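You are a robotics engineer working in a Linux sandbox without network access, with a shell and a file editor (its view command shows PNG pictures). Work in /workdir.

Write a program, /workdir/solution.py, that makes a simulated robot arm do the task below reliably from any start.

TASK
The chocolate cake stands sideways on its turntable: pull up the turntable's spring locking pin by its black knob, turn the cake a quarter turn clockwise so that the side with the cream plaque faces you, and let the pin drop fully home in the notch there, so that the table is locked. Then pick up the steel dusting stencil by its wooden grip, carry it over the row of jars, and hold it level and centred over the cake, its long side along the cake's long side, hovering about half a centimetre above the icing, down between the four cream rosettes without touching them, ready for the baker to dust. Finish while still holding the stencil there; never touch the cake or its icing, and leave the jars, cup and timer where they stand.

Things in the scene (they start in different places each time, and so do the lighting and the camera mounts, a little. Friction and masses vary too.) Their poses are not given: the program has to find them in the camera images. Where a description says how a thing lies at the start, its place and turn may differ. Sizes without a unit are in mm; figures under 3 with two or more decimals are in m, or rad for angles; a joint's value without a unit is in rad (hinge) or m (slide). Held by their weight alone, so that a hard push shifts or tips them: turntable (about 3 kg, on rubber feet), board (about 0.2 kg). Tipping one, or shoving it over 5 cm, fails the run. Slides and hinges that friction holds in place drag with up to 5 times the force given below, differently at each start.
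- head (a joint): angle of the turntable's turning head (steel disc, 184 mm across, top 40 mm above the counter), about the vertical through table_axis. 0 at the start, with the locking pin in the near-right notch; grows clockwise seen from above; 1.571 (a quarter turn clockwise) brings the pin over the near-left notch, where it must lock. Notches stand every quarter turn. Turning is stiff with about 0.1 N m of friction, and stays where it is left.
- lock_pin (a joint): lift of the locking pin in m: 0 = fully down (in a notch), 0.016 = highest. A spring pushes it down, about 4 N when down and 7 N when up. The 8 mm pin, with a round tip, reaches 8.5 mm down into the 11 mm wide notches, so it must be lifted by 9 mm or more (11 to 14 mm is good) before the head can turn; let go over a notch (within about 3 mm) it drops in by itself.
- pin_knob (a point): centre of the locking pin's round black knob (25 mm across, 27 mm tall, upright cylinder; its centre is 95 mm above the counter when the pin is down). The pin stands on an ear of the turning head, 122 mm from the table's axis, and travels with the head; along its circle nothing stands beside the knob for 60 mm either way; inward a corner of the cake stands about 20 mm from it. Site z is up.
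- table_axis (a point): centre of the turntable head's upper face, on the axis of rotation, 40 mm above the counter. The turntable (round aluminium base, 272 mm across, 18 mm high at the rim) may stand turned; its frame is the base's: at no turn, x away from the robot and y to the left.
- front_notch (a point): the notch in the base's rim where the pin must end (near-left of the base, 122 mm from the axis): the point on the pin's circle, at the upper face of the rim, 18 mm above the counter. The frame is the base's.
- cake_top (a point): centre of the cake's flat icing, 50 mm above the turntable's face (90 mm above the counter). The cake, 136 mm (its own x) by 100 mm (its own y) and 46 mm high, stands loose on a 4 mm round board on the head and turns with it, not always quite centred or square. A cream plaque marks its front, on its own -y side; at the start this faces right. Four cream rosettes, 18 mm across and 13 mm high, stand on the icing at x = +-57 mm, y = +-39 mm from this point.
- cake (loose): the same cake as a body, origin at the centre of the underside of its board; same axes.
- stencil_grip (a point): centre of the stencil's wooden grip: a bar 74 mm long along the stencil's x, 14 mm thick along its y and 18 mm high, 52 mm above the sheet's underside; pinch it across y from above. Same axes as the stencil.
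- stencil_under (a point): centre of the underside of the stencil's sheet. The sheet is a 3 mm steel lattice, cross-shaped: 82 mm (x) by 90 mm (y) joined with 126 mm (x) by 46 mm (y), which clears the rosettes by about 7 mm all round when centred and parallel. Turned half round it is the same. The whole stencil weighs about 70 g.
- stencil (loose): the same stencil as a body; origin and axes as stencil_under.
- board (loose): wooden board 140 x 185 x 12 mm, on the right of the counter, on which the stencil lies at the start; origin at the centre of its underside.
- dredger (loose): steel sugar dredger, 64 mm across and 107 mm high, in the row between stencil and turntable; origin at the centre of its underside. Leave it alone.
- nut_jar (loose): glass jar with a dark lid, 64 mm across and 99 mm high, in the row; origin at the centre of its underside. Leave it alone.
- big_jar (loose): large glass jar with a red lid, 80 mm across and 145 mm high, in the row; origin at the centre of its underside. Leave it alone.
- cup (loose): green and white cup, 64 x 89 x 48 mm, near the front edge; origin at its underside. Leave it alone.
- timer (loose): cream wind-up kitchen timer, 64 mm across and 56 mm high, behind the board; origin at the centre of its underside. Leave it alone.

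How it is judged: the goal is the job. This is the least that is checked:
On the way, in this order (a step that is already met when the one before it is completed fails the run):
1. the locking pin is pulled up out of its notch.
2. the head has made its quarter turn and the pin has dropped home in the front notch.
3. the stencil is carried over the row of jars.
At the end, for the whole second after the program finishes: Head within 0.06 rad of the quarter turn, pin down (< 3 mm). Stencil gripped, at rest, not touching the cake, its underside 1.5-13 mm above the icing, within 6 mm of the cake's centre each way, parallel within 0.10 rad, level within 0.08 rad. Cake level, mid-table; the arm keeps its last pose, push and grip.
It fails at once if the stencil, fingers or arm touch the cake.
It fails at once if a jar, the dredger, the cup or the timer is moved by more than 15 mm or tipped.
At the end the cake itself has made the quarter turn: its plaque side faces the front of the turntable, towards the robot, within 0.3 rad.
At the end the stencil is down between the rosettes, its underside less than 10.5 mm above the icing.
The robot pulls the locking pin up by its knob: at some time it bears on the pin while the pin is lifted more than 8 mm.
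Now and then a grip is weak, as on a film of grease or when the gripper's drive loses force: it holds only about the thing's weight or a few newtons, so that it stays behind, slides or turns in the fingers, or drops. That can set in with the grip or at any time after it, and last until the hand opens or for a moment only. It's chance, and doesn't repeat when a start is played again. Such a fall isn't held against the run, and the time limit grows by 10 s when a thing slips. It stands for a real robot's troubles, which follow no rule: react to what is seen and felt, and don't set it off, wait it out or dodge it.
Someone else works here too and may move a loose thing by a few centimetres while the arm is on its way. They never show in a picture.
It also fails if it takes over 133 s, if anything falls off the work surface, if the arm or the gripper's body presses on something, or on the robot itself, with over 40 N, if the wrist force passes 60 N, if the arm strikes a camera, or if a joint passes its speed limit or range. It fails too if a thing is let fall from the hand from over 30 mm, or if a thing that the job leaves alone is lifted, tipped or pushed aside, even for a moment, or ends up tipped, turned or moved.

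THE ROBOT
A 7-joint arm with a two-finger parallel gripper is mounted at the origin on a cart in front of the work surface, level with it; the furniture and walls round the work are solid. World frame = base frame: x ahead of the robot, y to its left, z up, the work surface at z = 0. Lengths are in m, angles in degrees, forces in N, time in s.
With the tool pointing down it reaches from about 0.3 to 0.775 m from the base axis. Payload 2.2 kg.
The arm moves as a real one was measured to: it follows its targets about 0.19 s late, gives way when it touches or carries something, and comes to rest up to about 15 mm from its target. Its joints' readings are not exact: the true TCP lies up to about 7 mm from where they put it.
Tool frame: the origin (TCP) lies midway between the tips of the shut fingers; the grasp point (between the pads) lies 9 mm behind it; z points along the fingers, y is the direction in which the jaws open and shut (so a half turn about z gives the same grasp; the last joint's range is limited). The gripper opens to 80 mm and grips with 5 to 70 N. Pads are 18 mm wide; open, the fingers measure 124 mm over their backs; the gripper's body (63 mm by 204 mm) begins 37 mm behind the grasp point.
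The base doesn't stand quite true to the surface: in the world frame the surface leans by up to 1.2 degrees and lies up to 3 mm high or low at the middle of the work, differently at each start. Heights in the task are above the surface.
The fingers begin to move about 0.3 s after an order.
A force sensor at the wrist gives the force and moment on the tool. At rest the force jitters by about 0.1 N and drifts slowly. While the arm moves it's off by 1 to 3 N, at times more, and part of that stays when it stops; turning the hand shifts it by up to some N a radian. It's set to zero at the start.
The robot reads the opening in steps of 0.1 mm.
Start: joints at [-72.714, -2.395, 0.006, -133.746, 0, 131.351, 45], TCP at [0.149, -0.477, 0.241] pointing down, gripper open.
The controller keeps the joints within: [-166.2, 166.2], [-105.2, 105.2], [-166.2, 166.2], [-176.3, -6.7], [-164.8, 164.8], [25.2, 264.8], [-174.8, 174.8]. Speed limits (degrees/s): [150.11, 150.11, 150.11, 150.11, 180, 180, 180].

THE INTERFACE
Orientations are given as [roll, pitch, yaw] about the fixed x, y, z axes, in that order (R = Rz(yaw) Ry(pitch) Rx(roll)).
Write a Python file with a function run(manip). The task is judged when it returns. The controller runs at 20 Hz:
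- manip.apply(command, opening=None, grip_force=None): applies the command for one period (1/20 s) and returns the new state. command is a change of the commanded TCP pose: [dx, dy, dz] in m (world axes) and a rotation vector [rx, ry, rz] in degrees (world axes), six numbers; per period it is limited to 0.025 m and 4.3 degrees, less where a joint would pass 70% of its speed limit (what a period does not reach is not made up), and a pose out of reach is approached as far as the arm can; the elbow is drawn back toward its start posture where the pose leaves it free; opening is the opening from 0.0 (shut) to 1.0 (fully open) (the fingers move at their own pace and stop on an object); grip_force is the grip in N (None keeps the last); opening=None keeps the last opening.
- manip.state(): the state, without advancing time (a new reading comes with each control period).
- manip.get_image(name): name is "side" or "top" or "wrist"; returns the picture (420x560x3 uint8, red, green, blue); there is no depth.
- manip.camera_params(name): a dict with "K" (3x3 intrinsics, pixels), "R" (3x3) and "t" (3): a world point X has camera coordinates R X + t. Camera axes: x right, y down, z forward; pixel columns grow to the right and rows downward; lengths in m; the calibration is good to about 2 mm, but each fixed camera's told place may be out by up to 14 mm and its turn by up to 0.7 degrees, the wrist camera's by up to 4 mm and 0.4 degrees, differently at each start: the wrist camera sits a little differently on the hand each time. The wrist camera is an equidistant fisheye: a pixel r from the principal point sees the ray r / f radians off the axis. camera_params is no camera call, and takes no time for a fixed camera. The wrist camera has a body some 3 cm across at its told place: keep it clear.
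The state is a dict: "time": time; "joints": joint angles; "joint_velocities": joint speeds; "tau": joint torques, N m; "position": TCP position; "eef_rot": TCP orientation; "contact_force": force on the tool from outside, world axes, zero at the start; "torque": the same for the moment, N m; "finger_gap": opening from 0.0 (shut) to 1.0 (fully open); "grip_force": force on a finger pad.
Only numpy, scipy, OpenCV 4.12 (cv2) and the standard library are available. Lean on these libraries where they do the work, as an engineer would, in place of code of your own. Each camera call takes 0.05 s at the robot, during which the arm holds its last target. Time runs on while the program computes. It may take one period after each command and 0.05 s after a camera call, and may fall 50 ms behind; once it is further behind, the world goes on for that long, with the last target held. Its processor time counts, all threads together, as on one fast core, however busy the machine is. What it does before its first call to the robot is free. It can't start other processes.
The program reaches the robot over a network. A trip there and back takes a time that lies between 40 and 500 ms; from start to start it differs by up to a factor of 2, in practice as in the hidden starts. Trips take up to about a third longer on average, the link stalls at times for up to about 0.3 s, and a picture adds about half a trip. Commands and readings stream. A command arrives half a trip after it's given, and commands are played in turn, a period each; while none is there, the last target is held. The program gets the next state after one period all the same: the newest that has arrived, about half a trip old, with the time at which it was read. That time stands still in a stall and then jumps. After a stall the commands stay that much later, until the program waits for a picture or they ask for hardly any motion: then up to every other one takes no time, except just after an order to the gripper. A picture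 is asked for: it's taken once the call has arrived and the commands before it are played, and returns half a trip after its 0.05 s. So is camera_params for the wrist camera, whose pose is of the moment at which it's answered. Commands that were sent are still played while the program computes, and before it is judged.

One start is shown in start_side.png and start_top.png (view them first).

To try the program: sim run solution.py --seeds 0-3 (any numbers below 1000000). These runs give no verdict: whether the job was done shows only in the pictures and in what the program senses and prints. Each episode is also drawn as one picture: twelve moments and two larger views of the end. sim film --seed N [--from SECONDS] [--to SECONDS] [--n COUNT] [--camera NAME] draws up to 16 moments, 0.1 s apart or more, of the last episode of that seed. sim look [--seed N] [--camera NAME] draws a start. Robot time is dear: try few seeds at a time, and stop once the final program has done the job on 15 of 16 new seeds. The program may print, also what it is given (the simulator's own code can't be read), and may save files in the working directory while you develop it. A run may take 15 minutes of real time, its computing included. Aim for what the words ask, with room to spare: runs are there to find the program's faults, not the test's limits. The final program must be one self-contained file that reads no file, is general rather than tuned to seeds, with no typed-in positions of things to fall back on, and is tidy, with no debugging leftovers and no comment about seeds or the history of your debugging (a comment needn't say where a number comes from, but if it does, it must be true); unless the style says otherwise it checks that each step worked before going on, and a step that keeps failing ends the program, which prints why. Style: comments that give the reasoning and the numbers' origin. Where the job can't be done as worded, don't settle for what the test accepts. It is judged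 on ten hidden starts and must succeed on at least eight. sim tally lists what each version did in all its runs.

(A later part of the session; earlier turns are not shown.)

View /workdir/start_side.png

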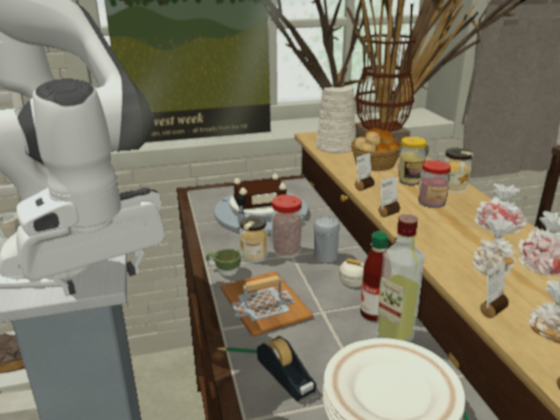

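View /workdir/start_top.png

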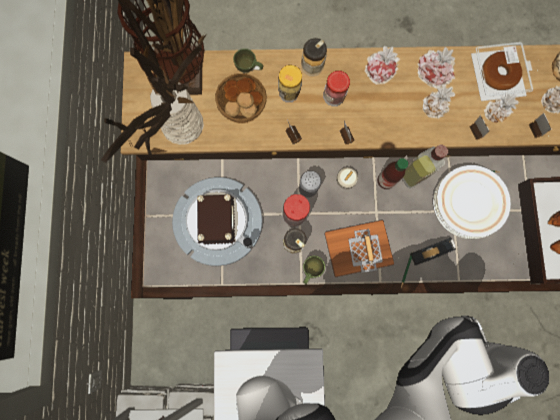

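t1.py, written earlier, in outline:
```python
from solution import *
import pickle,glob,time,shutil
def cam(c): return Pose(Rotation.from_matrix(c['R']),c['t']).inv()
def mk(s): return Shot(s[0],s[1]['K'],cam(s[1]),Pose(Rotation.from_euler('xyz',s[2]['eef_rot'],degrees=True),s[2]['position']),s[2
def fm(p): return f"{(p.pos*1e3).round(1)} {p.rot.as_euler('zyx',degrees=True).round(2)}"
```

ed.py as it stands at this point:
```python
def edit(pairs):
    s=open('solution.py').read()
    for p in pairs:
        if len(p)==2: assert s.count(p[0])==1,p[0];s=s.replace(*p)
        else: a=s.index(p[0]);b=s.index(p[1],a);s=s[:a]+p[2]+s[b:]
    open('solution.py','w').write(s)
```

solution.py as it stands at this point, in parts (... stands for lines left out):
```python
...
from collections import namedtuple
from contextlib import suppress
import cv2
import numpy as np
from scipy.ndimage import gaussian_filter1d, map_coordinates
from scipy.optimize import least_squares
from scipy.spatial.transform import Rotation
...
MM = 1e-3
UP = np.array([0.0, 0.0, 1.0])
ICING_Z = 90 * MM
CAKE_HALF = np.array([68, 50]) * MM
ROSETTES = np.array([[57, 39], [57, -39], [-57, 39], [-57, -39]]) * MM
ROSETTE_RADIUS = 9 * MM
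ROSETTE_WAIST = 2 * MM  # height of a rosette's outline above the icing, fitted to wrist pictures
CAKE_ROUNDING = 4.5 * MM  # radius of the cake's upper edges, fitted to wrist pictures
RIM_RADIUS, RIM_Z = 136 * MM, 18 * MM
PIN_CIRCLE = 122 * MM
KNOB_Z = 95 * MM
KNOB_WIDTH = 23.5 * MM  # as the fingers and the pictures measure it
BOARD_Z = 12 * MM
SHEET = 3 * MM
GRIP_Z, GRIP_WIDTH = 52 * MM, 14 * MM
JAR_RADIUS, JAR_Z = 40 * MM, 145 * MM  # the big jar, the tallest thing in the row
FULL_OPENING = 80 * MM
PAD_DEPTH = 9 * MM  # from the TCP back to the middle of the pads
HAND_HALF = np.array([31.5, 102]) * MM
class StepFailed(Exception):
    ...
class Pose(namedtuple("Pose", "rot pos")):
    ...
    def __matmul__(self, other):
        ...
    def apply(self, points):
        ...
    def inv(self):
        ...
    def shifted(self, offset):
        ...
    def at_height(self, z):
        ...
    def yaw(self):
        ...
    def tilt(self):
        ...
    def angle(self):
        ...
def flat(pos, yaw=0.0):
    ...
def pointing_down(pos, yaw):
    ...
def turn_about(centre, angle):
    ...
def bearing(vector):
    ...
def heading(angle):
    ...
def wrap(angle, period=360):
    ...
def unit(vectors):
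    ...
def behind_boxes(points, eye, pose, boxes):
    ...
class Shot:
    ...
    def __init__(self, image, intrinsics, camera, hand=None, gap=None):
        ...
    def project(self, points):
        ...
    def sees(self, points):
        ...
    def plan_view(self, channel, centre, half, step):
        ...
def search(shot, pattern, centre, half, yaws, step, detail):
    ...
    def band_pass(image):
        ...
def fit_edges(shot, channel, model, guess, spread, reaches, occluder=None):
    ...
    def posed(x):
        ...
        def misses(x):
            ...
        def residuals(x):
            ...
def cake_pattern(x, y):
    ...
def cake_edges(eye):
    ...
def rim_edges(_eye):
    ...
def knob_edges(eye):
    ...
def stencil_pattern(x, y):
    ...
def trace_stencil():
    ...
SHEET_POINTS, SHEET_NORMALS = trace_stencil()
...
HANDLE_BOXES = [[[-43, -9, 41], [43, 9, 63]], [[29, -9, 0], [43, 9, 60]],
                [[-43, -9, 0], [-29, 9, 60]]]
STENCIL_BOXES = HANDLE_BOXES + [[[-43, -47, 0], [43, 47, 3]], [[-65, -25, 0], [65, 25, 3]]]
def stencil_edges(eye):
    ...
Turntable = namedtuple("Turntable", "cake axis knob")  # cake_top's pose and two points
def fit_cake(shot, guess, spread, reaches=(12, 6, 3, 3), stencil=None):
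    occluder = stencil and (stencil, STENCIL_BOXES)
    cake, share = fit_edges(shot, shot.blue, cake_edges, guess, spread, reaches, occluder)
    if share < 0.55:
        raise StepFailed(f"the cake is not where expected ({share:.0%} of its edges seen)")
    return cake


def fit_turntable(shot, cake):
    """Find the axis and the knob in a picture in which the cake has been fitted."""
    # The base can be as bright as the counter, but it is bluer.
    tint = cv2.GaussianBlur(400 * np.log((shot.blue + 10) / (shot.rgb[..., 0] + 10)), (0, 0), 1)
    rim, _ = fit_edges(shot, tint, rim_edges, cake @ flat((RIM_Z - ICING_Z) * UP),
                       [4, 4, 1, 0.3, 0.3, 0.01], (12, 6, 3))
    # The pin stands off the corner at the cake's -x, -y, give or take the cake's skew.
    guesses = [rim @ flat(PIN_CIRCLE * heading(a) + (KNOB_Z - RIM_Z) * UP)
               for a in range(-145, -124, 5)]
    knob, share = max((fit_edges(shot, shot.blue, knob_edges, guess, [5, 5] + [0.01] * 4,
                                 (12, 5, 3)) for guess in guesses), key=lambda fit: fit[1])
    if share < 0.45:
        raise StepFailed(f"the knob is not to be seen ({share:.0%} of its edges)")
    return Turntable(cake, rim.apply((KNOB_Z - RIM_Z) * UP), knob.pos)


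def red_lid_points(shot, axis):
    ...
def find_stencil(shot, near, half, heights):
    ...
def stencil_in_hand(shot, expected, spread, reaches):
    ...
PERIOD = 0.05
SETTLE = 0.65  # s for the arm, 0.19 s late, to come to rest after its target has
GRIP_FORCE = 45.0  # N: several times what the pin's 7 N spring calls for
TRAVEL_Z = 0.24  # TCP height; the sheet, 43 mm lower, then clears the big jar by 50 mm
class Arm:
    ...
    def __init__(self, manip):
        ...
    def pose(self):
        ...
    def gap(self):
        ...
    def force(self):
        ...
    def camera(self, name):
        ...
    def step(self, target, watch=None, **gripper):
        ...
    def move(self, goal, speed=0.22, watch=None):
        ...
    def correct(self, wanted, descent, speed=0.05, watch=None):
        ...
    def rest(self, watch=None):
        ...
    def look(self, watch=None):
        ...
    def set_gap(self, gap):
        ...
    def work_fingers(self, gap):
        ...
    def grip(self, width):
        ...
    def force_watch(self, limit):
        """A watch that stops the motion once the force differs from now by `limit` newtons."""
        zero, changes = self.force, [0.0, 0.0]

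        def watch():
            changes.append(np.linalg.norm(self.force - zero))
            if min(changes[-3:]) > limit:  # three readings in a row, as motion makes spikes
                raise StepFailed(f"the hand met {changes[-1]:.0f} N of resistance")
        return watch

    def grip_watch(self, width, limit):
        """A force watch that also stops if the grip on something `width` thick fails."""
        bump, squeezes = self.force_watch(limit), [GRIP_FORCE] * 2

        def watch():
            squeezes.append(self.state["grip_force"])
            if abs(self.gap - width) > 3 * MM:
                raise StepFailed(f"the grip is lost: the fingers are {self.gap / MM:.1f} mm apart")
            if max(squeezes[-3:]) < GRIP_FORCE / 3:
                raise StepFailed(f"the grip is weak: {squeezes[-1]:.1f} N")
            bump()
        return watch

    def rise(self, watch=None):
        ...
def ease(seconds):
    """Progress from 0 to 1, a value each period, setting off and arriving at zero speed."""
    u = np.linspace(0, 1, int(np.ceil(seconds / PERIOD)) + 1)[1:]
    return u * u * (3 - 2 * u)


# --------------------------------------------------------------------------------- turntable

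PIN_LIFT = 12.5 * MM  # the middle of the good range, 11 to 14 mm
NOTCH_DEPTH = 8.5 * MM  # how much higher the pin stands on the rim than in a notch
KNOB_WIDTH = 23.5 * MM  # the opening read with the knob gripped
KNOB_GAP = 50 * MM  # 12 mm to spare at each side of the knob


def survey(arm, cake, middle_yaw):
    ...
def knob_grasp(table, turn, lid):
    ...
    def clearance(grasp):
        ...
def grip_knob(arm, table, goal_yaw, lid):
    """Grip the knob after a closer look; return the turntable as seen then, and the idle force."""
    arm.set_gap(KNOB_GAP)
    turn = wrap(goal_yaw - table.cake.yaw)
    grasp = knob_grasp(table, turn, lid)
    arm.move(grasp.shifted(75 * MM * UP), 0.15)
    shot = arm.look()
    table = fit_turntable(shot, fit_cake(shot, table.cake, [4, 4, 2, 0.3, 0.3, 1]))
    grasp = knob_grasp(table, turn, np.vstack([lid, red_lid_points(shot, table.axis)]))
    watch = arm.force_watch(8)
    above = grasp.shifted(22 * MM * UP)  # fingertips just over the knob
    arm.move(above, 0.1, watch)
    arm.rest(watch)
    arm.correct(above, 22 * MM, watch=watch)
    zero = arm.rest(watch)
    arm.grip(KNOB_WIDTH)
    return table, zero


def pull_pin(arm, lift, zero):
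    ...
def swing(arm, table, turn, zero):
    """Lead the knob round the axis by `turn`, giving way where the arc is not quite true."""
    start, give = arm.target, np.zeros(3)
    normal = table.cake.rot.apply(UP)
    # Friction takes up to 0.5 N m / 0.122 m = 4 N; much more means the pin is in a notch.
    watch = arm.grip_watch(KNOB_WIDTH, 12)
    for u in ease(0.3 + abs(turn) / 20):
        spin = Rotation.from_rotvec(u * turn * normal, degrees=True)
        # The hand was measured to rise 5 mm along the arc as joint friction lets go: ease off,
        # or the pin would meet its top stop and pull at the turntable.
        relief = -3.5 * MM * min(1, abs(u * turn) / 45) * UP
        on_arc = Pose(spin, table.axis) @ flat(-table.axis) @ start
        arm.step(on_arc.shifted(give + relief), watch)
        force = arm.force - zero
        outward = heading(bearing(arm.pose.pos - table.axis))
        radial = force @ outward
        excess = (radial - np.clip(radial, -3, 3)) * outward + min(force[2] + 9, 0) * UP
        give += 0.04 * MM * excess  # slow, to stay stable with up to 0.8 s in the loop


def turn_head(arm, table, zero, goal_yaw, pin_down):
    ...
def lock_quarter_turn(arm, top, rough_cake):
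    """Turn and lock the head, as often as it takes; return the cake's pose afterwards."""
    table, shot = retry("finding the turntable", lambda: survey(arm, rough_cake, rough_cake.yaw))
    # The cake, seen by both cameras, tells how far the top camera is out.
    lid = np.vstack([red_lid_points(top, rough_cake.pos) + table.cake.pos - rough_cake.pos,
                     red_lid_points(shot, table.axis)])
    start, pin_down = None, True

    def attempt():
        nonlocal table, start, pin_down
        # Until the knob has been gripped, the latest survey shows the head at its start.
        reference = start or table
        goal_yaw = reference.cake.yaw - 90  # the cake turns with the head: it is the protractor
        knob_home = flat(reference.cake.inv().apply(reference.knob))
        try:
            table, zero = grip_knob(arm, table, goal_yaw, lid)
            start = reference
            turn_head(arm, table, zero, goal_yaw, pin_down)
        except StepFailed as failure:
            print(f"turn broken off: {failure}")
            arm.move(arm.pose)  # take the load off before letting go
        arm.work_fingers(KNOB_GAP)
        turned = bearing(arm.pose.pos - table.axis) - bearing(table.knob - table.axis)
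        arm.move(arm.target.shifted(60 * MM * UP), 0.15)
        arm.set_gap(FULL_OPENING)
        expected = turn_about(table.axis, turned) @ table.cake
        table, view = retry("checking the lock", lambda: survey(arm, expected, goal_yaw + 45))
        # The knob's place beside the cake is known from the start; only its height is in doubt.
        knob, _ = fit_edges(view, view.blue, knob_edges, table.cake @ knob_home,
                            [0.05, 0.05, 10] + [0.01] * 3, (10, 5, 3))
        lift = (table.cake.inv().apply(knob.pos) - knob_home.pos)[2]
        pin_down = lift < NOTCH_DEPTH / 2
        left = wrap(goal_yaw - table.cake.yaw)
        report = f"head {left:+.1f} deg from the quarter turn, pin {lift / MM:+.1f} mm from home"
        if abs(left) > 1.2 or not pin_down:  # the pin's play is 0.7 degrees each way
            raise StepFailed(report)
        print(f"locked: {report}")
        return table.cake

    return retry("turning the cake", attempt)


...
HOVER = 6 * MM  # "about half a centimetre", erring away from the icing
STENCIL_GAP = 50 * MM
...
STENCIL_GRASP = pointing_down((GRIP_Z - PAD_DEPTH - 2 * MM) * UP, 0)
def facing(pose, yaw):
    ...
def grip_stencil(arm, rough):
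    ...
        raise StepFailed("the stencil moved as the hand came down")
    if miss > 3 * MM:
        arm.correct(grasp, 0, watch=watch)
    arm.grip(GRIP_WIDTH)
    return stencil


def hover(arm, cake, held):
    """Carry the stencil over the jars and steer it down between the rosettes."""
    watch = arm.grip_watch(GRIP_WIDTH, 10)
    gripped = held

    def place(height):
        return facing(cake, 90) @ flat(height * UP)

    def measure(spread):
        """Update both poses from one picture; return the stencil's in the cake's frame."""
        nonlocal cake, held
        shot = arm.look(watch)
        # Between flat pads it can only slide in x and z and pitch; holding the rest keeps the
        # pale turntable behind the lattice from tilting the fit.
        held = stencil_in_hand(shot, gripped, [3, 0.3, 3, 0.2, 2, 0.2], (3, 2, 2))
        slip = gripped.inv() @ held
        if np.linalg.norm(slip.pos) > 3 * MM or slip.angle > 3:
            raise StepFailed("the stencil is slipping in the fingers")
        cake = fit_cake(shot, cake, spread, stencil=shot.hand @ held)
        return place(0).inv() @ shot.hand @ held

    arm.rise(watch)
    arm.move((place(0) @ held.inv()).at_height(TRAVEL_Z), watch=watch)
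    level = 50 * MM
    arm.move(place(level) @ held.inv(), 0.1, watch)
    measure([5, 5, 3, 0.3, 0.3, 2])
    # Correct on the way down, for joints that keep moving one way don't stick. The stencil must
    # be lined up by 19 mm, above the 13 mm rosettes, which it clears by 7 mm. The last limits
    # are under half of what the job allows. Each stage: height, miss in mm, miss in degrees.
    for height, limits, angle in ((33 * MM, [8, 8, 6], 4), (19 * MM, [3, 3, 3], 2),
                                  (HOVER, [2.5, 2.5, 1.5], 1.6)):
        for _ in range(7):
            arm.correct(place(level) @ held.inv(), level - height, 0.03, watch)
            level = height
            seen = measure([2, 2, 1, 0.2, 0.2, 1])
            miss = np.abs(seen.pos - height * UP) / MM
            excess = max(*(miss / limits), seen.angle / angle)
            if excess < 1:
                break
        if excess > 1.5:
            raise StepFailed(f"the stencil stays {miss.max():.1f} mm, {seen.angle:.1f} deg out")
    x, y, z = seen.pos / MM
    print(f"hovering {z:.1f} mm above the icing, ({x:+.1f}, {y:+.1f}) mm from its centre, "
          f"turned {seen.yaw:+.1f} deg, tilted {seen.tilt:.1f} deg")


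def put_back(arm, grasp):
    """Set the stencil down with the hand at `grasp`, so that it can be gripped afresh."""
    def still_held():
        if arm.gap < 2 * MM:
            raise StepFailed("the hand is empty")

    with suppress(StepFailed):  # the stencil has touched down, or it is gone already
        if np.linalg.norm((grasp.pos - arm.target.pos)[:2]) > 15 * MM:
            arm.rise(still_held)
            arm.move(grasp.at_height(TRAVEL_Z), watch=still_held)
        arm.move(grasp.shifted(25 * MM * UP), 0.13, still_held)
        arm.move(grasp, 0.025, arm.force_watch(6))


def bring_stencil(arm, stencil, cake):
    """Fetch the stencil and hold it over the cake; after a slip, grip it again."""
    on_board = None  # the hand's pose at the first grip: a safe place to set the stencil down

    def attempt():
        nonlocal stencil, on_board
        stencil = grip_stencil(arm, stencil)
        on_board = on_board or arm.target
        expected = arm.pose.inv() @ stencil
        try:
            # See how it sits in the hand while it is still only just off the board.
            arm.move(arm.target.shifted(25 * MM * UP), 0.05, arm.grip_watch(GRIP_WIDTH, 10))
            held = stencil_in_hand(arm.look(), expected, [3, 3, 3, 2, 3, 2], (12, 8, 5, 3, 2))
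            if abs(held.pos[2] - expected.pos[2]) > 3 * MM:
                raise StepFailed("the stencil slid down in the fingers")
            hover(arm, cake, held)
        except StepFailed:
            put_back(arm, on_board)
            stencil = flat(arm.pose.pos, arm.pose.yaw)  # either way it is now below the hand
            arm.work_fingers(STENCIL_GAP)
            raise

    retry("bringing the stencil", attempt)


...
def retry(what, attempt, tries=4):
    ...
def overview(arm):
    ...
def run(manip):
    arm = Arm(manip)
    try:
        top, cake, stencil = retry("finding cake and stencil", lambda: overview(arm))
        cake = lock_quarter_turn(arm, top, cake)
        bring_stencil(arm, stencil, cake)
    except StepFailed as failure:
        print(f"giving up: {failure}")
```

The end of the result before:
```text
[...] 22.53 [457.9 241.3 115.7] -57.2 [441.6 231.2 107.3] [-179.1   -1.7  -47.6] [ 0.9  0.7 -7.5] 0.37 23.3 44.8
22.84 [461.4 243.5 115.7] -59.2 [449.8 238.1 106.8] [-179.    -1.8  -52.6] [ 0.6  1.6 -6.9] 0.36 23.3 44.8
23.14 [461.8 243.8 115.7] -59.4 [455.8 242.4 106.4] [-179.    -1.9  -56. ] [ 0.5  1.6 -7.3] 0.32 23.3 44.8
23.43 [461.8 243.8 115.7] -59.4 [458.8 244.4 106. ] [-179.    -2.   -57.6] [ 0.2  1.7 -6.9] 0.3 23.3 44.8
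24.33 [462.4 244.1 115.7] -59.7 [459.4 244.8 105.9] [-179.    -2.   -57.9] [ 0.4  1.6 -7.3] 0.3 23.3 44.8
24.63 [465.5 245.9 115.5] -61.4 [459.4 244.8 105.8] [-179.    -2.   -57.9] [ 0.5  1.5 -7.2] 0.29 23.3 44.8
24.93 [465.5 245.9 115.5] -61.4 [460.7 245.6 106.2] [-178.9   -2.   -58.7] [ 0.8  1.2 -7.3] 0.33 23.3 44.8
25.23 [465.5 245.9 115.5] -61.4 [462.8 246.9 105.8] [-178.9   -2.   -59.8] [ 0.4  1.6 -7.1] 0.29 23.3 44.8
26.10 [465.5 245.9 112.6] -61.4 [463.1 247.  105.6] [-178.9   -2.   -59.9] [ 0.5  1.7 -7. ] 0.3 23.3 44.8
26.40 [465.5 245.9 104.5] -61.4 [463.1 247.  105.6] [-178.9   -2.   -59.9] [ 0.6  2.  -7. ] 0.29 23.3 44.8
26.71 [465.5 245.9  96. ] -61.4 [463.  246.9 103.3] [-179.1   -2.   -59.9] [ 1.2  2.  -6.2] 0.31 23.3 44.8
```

```bash
cd /workdir; cat > t6.py <<'E'
from t1 import *
np.set_printoptions(suppress=True,linewidth=200);O=[]
for t in '88075 36130 51674 14646 94994 29806'.split():
    d=pickle.load(open(f'data/r{t}.pkl','rb'));print(t)
    def shot(i): s=d['S'][i];return Shot(s[0],s[1],Pose(*s[2]),Pose(*s[3]),s[4])
    for k,(i,n,p,q,g) in enumerate(d['F']):
        if n!='cake_edges':continue
        c=Pose(*p);sh=shot(i)
        if i>7:
            st=Pose(*d['F'][k-1][2]);tint=cv2.GaussianBlur(400*np.log((sh.blue+10)/(sh.rgb[...,0]+10)),(0,0),1)
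            r,_=fit_edges(sh,tint,rim_edges,c@flat([0,0,-.072]),[5,5,20,.3,.3,.01],[12,6,3],(st,STENCIL_BOXES))
            bad=[round(float(fit_edges(sh,sh.blue,cake_edges,c.shifted(np.array(o)*MM),[5,5,3,.3,.3,2],(12,6,3,3),(st,STENCIL_BOXES))[1]),2) for o in ([25,0,0],[0,25,0],[-20,-20,0])]
            print('  ',i,round(q,2),'cake z',round(c.pos[2]*1e3,1),'stencil',(c.inv().apply(st.pos)*1e3).round(1),'rim',(c.inv().apply(r.pos)*1e3).round(1),bad)
        if q<.62:O.append(draw(sh,[(cake_edges,c)])[:720,200:850]);print('   low',i,q)
cv2.imwrite('m0.png',np.hstack(O[:3]))
E
python3 t6.py
```

View /workdir/m0.png

```text
88075
   9 0.7 cake z 89.5 stencil [-1.4 -0.4 49.5] rim [ -2.4   2.3 -70.1] [0.15, 0.12, 0.31]
   10 0.59 cake z 90.3 stencil [ 0.1 -0.5 34.9] rim [ -4.2   1.  -70.8] [0.08, 0.12, 0.16]
   low 10 0.5925925925925926
   11 0.69 cake z 90.4 stencil [ 0.9 -0.  19.7] rim [ -4.4   0.8 -70.7] [0.07, 0.12, 0.12]
   12 0.84 cake z 91.1 stencil [0.4 0.1 5.5] rim [ -4.3   0.8 -71.4] [0.04, 0.14, 0.13]
36130
   15 0.8 cake z 88.9 stencil [-2.2 -2.2 49.5] rim [  2.6  -1.7 -70. ] [0.21, 0.51, 0.0]
   16 0.84 cake z 89.4 stencil [ 0.5 -0.  34.8] rim [  2.5  -1.9 -70.6] [0.12, 0.49, 0.45]
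   17 0.82 cake z 89.7 stencil [ 1.8  0.7 19.2] rim [  2.4  -1.8 -70.8] [0.19, 0.35, 0.21]
   18 0.8 cake z 89.6 stencil [1.3 0.8 6.1] rim [  2.2  -1.6 -70.6] [0.14, 0.3, 0.21]
51674
   9 0.73 cake z 86.8 stencil [ 1.7  1.1 49.8] rim [ -2.    1.9 -70.7] [0.16, 0.17, 0.31]
   10 0.75 cake z 86.9 stencil [ 1.2  1.3 35.2] rim [ -2.2   1.9 -70.7] [0.13, 0.54, 0.31]
   11 0.69 cake z 87.2 stencil [ 1.1  0.9 19.5] rim [ -2.2   2.1 -70.9] [0.07, 0.28, 0.24]
   12 0.77 cake z 87.5 stencil [1.5 0.9 5.8] rim [ -2.1   2.3 -71.2] [0.13, 0.29, 0.11]
14646
   9 0.79 cake z 88.3 stencil [-1.6 -4.8 49.3] rim [ -2.4   5.2 -70.3] [0.15, 0.38, 0.39]
   10 0.56 cake z 87.8 stencil [ 2.2 -0.1 35.8] rim [ -1.1   6.5 -69.8] [0.26, 0.2, 0.17]
   low 10 0.5636363636363636
   11 0.56 cake z 88.4 stencil [ 1.6 -1.1 19.5] rim [ -2.8   5.4 -70.3] [0.2, 0.5, 0.41]
   low 11 0.559322033898305
   12 0.81 cake z 89.2 stencil [ 0.7 -0.7  5.5] rim [ -3.4   4.8 -71.1] [0.14, 0.16, 0.3]
94994
   9 0.9 cake z 90.8 stencil [ 0.8 -0.5 51.2] rim [  2.6   4.3 -70. ] [0.2, 0.4, 0.0]
   10 0.79 cake z 91.2 stencil [ 1.   0.4 35.4] rim [  2.9   4.3 -70.3] [0.23, 0.43, 0.0]
   11 0.59 cake z 90.8 stencil [ 3.4  1.4 20.4] rim [  4.9   5.3 -70. ] [0.18, 0.26, 0.0]
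   low 11 0.5873015873015873
   12 0.58 cake z 90.3 stencil [ 0.2  0.2 20.5] rim [  3.1   4.7 -69.5] [0.16, 0.3, 0.0]
   low 12 0.576271186440678
   13 0.87 cake z 92.2 stencil [-0.4 -0.2  4.2] rim [  2.1   4.1 -71.5] [0.22, 0.13, 0.06]
   14 0.89 cake z 92.9 stencil [-0.2  0.7  3.3] rim [  1.9   3.9 -72.2] [0.18, 0.11, 0.09]
   15 0.87 cake z 93.1 stencil [-0.2  0.6  3.1] rim [  1.7   3.9 -72.3] [0.17, 0.16, 0.14]
   16 0.89 cake z 93.1 stencil [-0.3  0.6  3.2] rim [  1.4   3.8 -72.3] [0.19, 0.15, 0.09]
   17 0.91 cake z 93.0 stencil [-0.4  0.5  3.3] rim [  1.2   3.7 -72.2] [0.22, 0.16, 0.13]
   18 0.82 cake z 93.0 stencil [-0.4  1.   3.9] rim [  1.3   3.9 -72.2] [0.13, 0.16, 0.11]
   19 0.83 cake z 93.1 stencil [-0.9  1.1  5.1] rim [  1.3   3.9 -72.3] [0.2, 0.15, 0.05]
29806
   9 0.86 cake z 90.5 stencil [-3.1 -2.2 49.6] rim [  3.7   1.6 -70.9] [0.16, 0.25, 0.0]
   10 0.78 cake z 90.1 stencil [-0.8  0.4 35.4] rim [  4.    2.4 -70.5] [0.24, 0.39, 0.0]
   11 0.9 cake z 91.1 stencil [-0.5 -0.2 19. ] rim [  3.7   1.7 -71.4] [0.19, 0.45, 0.21]
   12 0.91 cake z 91.9 stencil [-0.  0.  5.] rim [  3.4   1.7 -72.3] [0.13, 0.36, 0.17]
```

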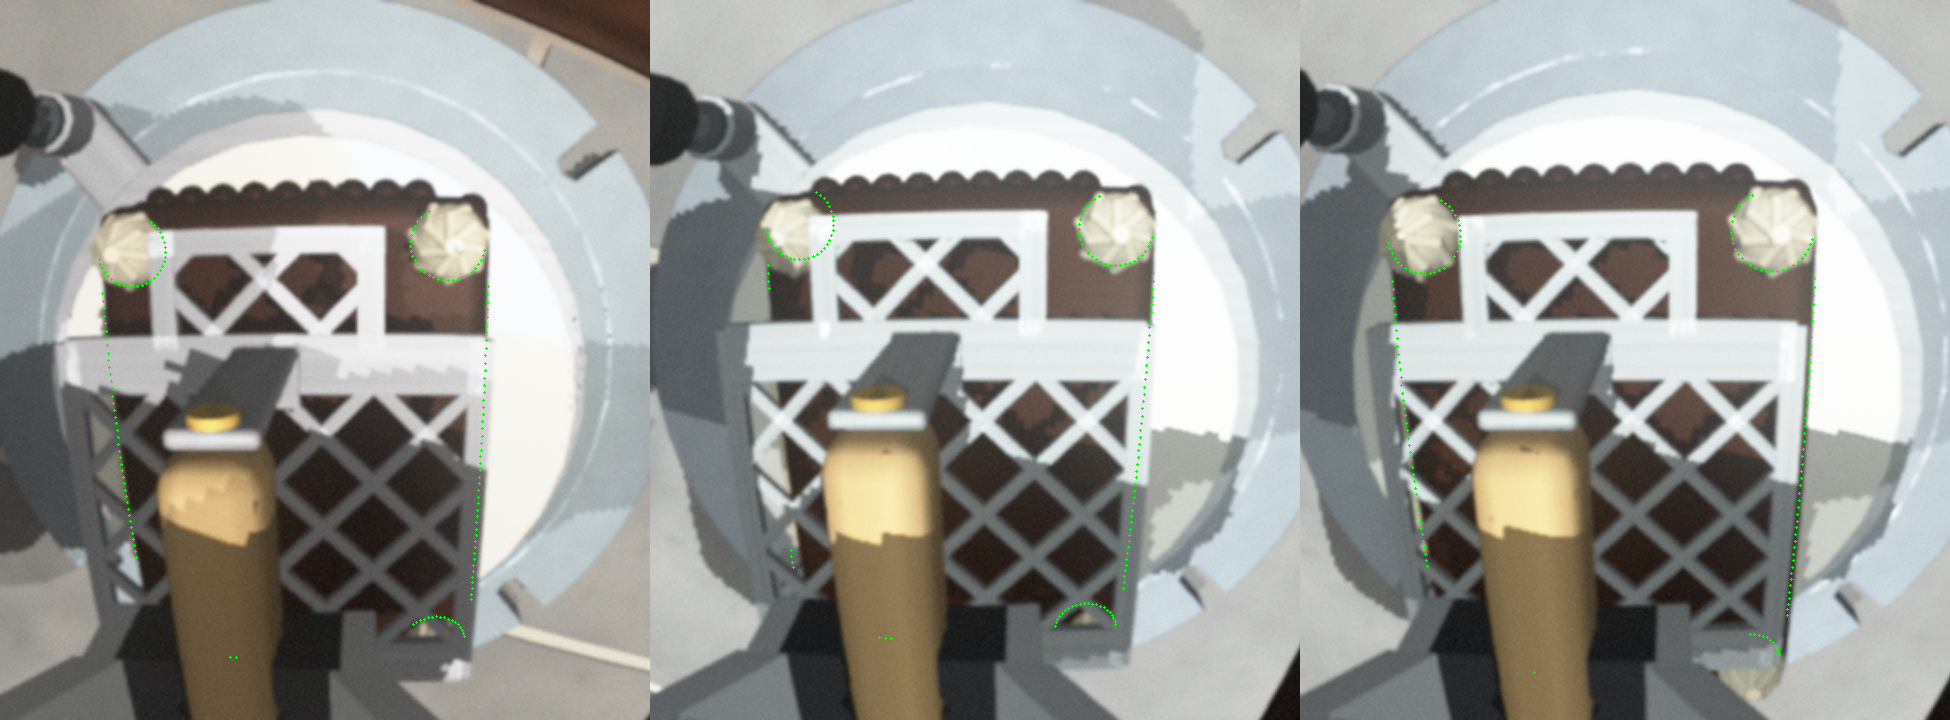

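```bash
cd /workdir; python3 - <<'E'
from ed import edit
edit([
("    if share < 0.55:\n","    if share < (0.4 if stencil else 0.55):  # the stencil leaves mostly the rosettes' fluted edges\n"),
("def fit_turntable","    # The pin stands off",'''def fit_rim(shot, guess, spread, reaches, stencil=None):
    """The pose of the base's rim, and the share of it that is seen."""
    # The base can be as bright as the counter, but it is bluer.
    tint = cv2.GaussianBlur(400 * np.log((shot.blue + 10) / (shot.rgb[..., 0] + 10)), (0, 0), 1)
    occluder = stencil and (stencil, STENCIL_BOXES)
    return fit_edges(shot, tint, rim_edges, guess, spread + [0.3, 0.3, 0.01], reaches, occluder)


def fit_covered_cake(shot, table, guess, stencil):
    """The cake's pose beneath the stencil, which hides all but two rosettes and a side of it.

    The base's rim stays in plain view, and `table` tells where the cake stands on it. So the rim
    gives the height and a close guess of the rest, which the cake's own edges then refine.
    """
    rim_in_cake = flat(table.cake.inv().apply(table.axis)).at_height(RIM_Z - ICING_Z)
    for reaches in ((12, 6, 3), (50, 25, 12, 6, 3)):
        rim, share = fit_rim(shot, guess @ rim_in_cake, [10, 10, 5], reaches, stencil)
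        if share > 0.6:
            return fit_cake(shot, rim @ rim_in_cake.inv(), [0.2, 0.2, 0.1, 0.02, 0.02, 0.2],
                            (5, 3), stencil)
    return fit_cake(shot, guess, [5, 5, 1.5, 0.2, 0.2, 1], stencil=stencil)


def fit_turntable(shot, cake):
    """Find the axis and the knob in a picture in which the cake has been fitted."""
    rim, _ = fit_rim(shot, cake @ flat((RIM_Z - ICING_Z) * UP), [4, 4, 1], (14, 6, 3))
'''),
("def hover(arm, cake, held):","def hover(arm, table, held):"),
("    gripped = held\n","    cake, gripped = table.cake, held\n"),
("def measure(spread):","def measure():"),
("fit_cake(shot, cake, spread, stencil=shot.hand @ held)","fit_covered_cake(shot, table, cake, shot.hand @ held)"),
("measure([5, 5, 3, 0.3, 0.3, 2])","measure()"),("measure([2, 2, 1, 0.2, 0.2, 1])","measure()"),
("[2.5, 2.5, 1.5]","[2.5, 2.5, 1.8]"),
("        return table.cake\n","        return table\n"),
("return the cake's pose afterwards","return the turntable as seen afterwards"),
("def bring_stencil(arm, stencil, cake)","def bring_stencil(arm, stencil, table)"),
("            hover(arm, cake, held)","            hover(arm, table, held)"),
("        cake = lock_quarter_turn(arm, top, cake)\n        bring_stencil(arm, stencil, cake)","        table = lock_quarter_turn(arm, top, cake)\n        bring_stencil(arm, stencil, table)"),
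("[GRIP_FORCE] * 2","[]"),
("            bump()\n        return watch","            bump()\n        watch()  # a grip that is bad already must not start to lift\n        return watch"),
("    def still_held():","\n\ndef bring_stencil",'''    def still_held():
        if arm.gap < 2 * MM:
            raise StepFailed("the hand is empty")

    with suppress(StepFailed):  # the stencil has touched down, or it is gone already
        above = grasp.shifted(25 * MM * UP)
        if np.linalg.norm((grasp.pos - arm.target.pos)[:2]) > 15 * MM:
            arm.rise(still_held)
            arm.move(grasp.at_height(TRAVEL_Z), watch=still_held)
        if arm.target.pos[2] > above.pos[2] + 5 * MM:
            arm.move(above, 0.13, still_held)
        touch = arm.force_watch(4)
        arm.move(grasp, 0.02, lambda: still_held() or touch())
'''),
("PIN_LIFT = 12.5 * MM  # the middle of the good range, 11 to 14 mm","PIN_LIFT = 12 * MM  # the good range is 11 to 14 mm"),
("-3.5 * MM * min(1, abs(u * turn) / 45)","-5 * MM * min(1, abs(u * turn) / 30)"),
])
E
cat > t7.py <<'E'
from t1 import *
np.set_printoptions(suppress=True,linewidth=200)
for t in '88075 36130 51674 14646 94994 29806 22000 03506 87892'.split():
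    d=pickle.load(open(f'data/r{t}.pkl','rb'));print(t)
    def shot(i): s=d['S'][i];return Shot(s[0],s[1],Pose(*s[2]),Pose(*s[3]),s[4])
    tb=fit_turntable(shot(4),[Pose(*x[2]) for x in d['F'] if x[0]==4][0]);c=tb.cake
    for k,(i,n,p,q,g) in enumerate(d['F']):
        if n=='cake_edges' and i>7:
            st=Pose(*d['F'][k-1][2]);c=fit_covered_cake(shot(i),tb,c,st)
            q=fit_edges(shot(i),shot(i).blue,cake_edges,c,[.01]*6,(3,),(st,STENCIL_BOXES))[1]
            try: e=((fit_covered_cake(shot(i),tb,c.shifted([.02,-.015,0]),st).pos-c.pos)*1e3).round(1)
            except StepFailed: e='fail'
            print('  ',i,fm(c),round(q,2),'old',((p[1]-c.pos)*1e3).round(1),e)
E
python3 t7.py
```

```text
88075
   9 [528.5 219.5  91.4] [-69.88   0.18  -0.6 ] 0.61 old [-1.8  0.6 -1.8] [-0.2 -0.1  0. ]
   10 [527.7 220.1  91.6] [-69.95   0.02  -0.55] 0.63 old [ 0.6 -0.5 -1.3] [-0.1 -0.1 -0.1]
   11 [527.4 220.7  91.7] [-70.04  -0.01  -0.51] 0.67 old [ 0.7 -0.6 -1.3] [-0.  -0.1 -0.1]
   12 [527.4 220.9  91.8] [-69.92  -0.06  -0.44] 0.81 old [ 0.3 -0.4 -0.7] [ 0.  -0.1 -0. ]
36130
   15 [555.5 178.3  90.6] [-93.18  -1.23  -0.64] 0.87 old [ 0.5 -0.2 -1.6] fail
   16 [554.9 179.2  90.8] [-93.37  -1.46  -0.86] 0.74 old [ 1.  -0.5 -1.4] fail
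   17 [554.3 180.   90.9] [-93.74  -1.69  -1.05] 0.55 old [ 1.2 -0.8 -1.2] fail
   18 [553.7 180.9  90.9] [-94.3   -1.82  -1.18] 0.63 old [ 1.1 -1.4 -1.3] fail
51674
   9 [514.  140.6  88. ] [-78.96  -0.17  -0.12] 0.69 old [ 0.4 -0.4 -1.2] [-0.4  0.   0.1]
   10 [513.4 141.2  88.3] [-79.12  -0.4   -0.09] 0.75 old [ 0.8 -0.6 -1.4] [-0.3 -0.1 -0. ]
   11 [513.  141.5  88.3] [-79.32  -0.52  -0.03] 0.7 old [ 0.8 -0.5 -1.1] [-0.2 -0.1 -0.1]
   12 [512.8 141.7  88.4] [-79.31  -0.57   0.07] 0.74 old [ 0.4 -0.4 -0.9] [-0.  -0.1 -0.1]
14646
   9 [565.4 120.3  89.9] [-76.01  -0.69  -0.76] 0.77 old [-0.1  0.2 -1.6] [-0.3  0.1 -0. ]
   10 [564.9 121.1  90. ] [-76.09  -0.92  -0.79] 0.7 old [-1.6  1.4 -2.2] fail
   11 [564.4 121.7  90.1] [-76.34  -1.11  -0.79] 0.6 old [ 0.3 -0.1 -1.7] fail
   12 [564.3 122.3  90.1] [-76.23  -1.23  -0.78] 0.76 old [ 0.6 -0.6 -0.9] fail
94994
   9 [530.6 117.6  92.7] [-109.37   -0.99   -0.62] 0.72 old [ 0.5  0.1 -1.9] [-0.1  0.3 -0. ]
   10 [530.6 118.6  92.8] [-109.58   -1.01   -0.88] 0.78 old [ 0.6 -0.  -1.6] [-0.   0.2 -0.1]
   11 [530.4 119.4  92.7] [-109.63   -1.03   -1.07] 0.57 old [ 0.5  2.1 -1.9] [ 0.   0.3 -0.1]
   12 [530.3 119.8  92.7] [-109.86   -1.01   -1.21] 0.6 old [ 0.4 -0.1 -2.4] [-0.   0.2 -0.1]
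   13 [530.6 119.9  92.7] [-109.63   -1.     -1.35] 0.81 old [ 0.1 -0.7 -0.5] [ 0.1  0.3 -0.1]
   14 [530.3 120.3  92.7] [-109.83   -0.97   -1.43] 0.55 old [ 0.4 -1.   0.2] [ 0.1  0.2 -0.1]
   15 [530.4 120.5  92.7] [-109.97   -0.95   -1.46] 0.51 old [ 0.3 -1.1  0.4] [ 0.1  0.1 -0.1]
   16 [530.4 120.8  92.7] [-110.06   -0.93   -1.51] 0.44 old [ 0.3 -1.3  0.4] [ 0.1  0.2 -0.1]
   17 [530.4 120.9  92.7] [-110.13   -0.92   -1.53] 0.44 old [ 0.3 -1.4  0.3] [ 0. -0. -0.]
   18 [530.4 120.9  92.7] [-110.27   -0.92   -1.54] 0.44 old [ 0.2 -1.4  0.3] [-0.1 -0.  -0. ]
   19 [530.2 121.   92.7] [-110.49   -0.93   -1.55] 0.46 old [ 0.5 -1.5  0.4] [-0. -0. -0.]
29806
   9 [525.4 139.2  91.5] [-102.8    -0.59   -1.11] 0.82 old [ 0.8 -0.5 -0.9] [-0.2  0.2 -0. ]
   10 [525.2 140.1  91.5] [-103.16   -0.6    -1.25] 0.76 old [ 0.2 -0.3 -1.4] [-0.   0.2 -0.1]
   11 [524.9 140.5  91.5] [-103.21   -0.58   -1.35] 0.75 old [ 0.7 -0.7 -0.4] [ 0.   0.1 -0.1]
   12 [524.8 140.9  91.6] [-103.19   -0.59   -1.35] 0.63 old [ 0.6 -0.8  0.3] [ 0.1 -0.1 -0.1]
22000
   9 [546.7 237.3  95.4] [-87.38   0.01   0.03] 0.74 old [ 0.2 -0.9 -1. ] [-0.1  0.3  0. ]
   10 [545.7 238.8  95.7] [-87.47  -0.08  -0.01] 0.59 old [ 0.4 -1.2 -0.7] [-0.1  0.   0. ]
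   11 [545.5 239.1  95.7] [-87.71  -0.13  -0.04] 0.52 old [ 0.6 -1.3 -0.6] [-0.1  0.1 -0. ]
   12 [545.3 239.1  95.7] [-87.92  -0.16  -0.04] 0.49 old [ 0.7 -1.4 -0.6] [-0.1  0.  -0. ]
   13 [545.2 239.4  95.7] [-87.87  -0.25  -0.05] 0.65 old [ 0.4 -1.6 -0.3] [-0. -0. -0.]
   14 [545.2 239.3  95.7] [-87.78  -0.25  -0.04] 0.63 old [ 0.3 -1.4 -0.1] [-0.  -0.2 -0. ]
03506
   9 [547.9 209.9  93.3] [-67.03   0.25   0.14] 0.88 old [ 0.6  0.4 -0.4] [-0.   0.1 -0. ]
   10 [547.5 211.4  93.4] [-67.14   0.25   0.1 ] 0.83 old [ 0.6  0.2 -0.1] [ 0.  0. -0.]
   11 [547.3 211.7  93.4] [-67.21   0.21   0.07] 0.78 old [ 0.4  0.  -0. ] [-0.1 -0.  -0. ]
87892
   9 [503.3 134.1  96. ] [-87.22  -0.75  -1.43] 0.81 old [ 0.2 -0.3 -0.8] [-0.1 -0.  -0.1]
   10 [502.8 135.2  96. ] [-87.26  -0.89  -1.46] 0.75 old [ 0.1 -0.2 -0.5] [-0.1 -0.  -0.1]
   11 [502.3 135.6  96. ] [-87.36  -1.03  -1.43] 0.84 old [ 0.1 -0.   0.3] [-0.  -0.  -0.1]
```

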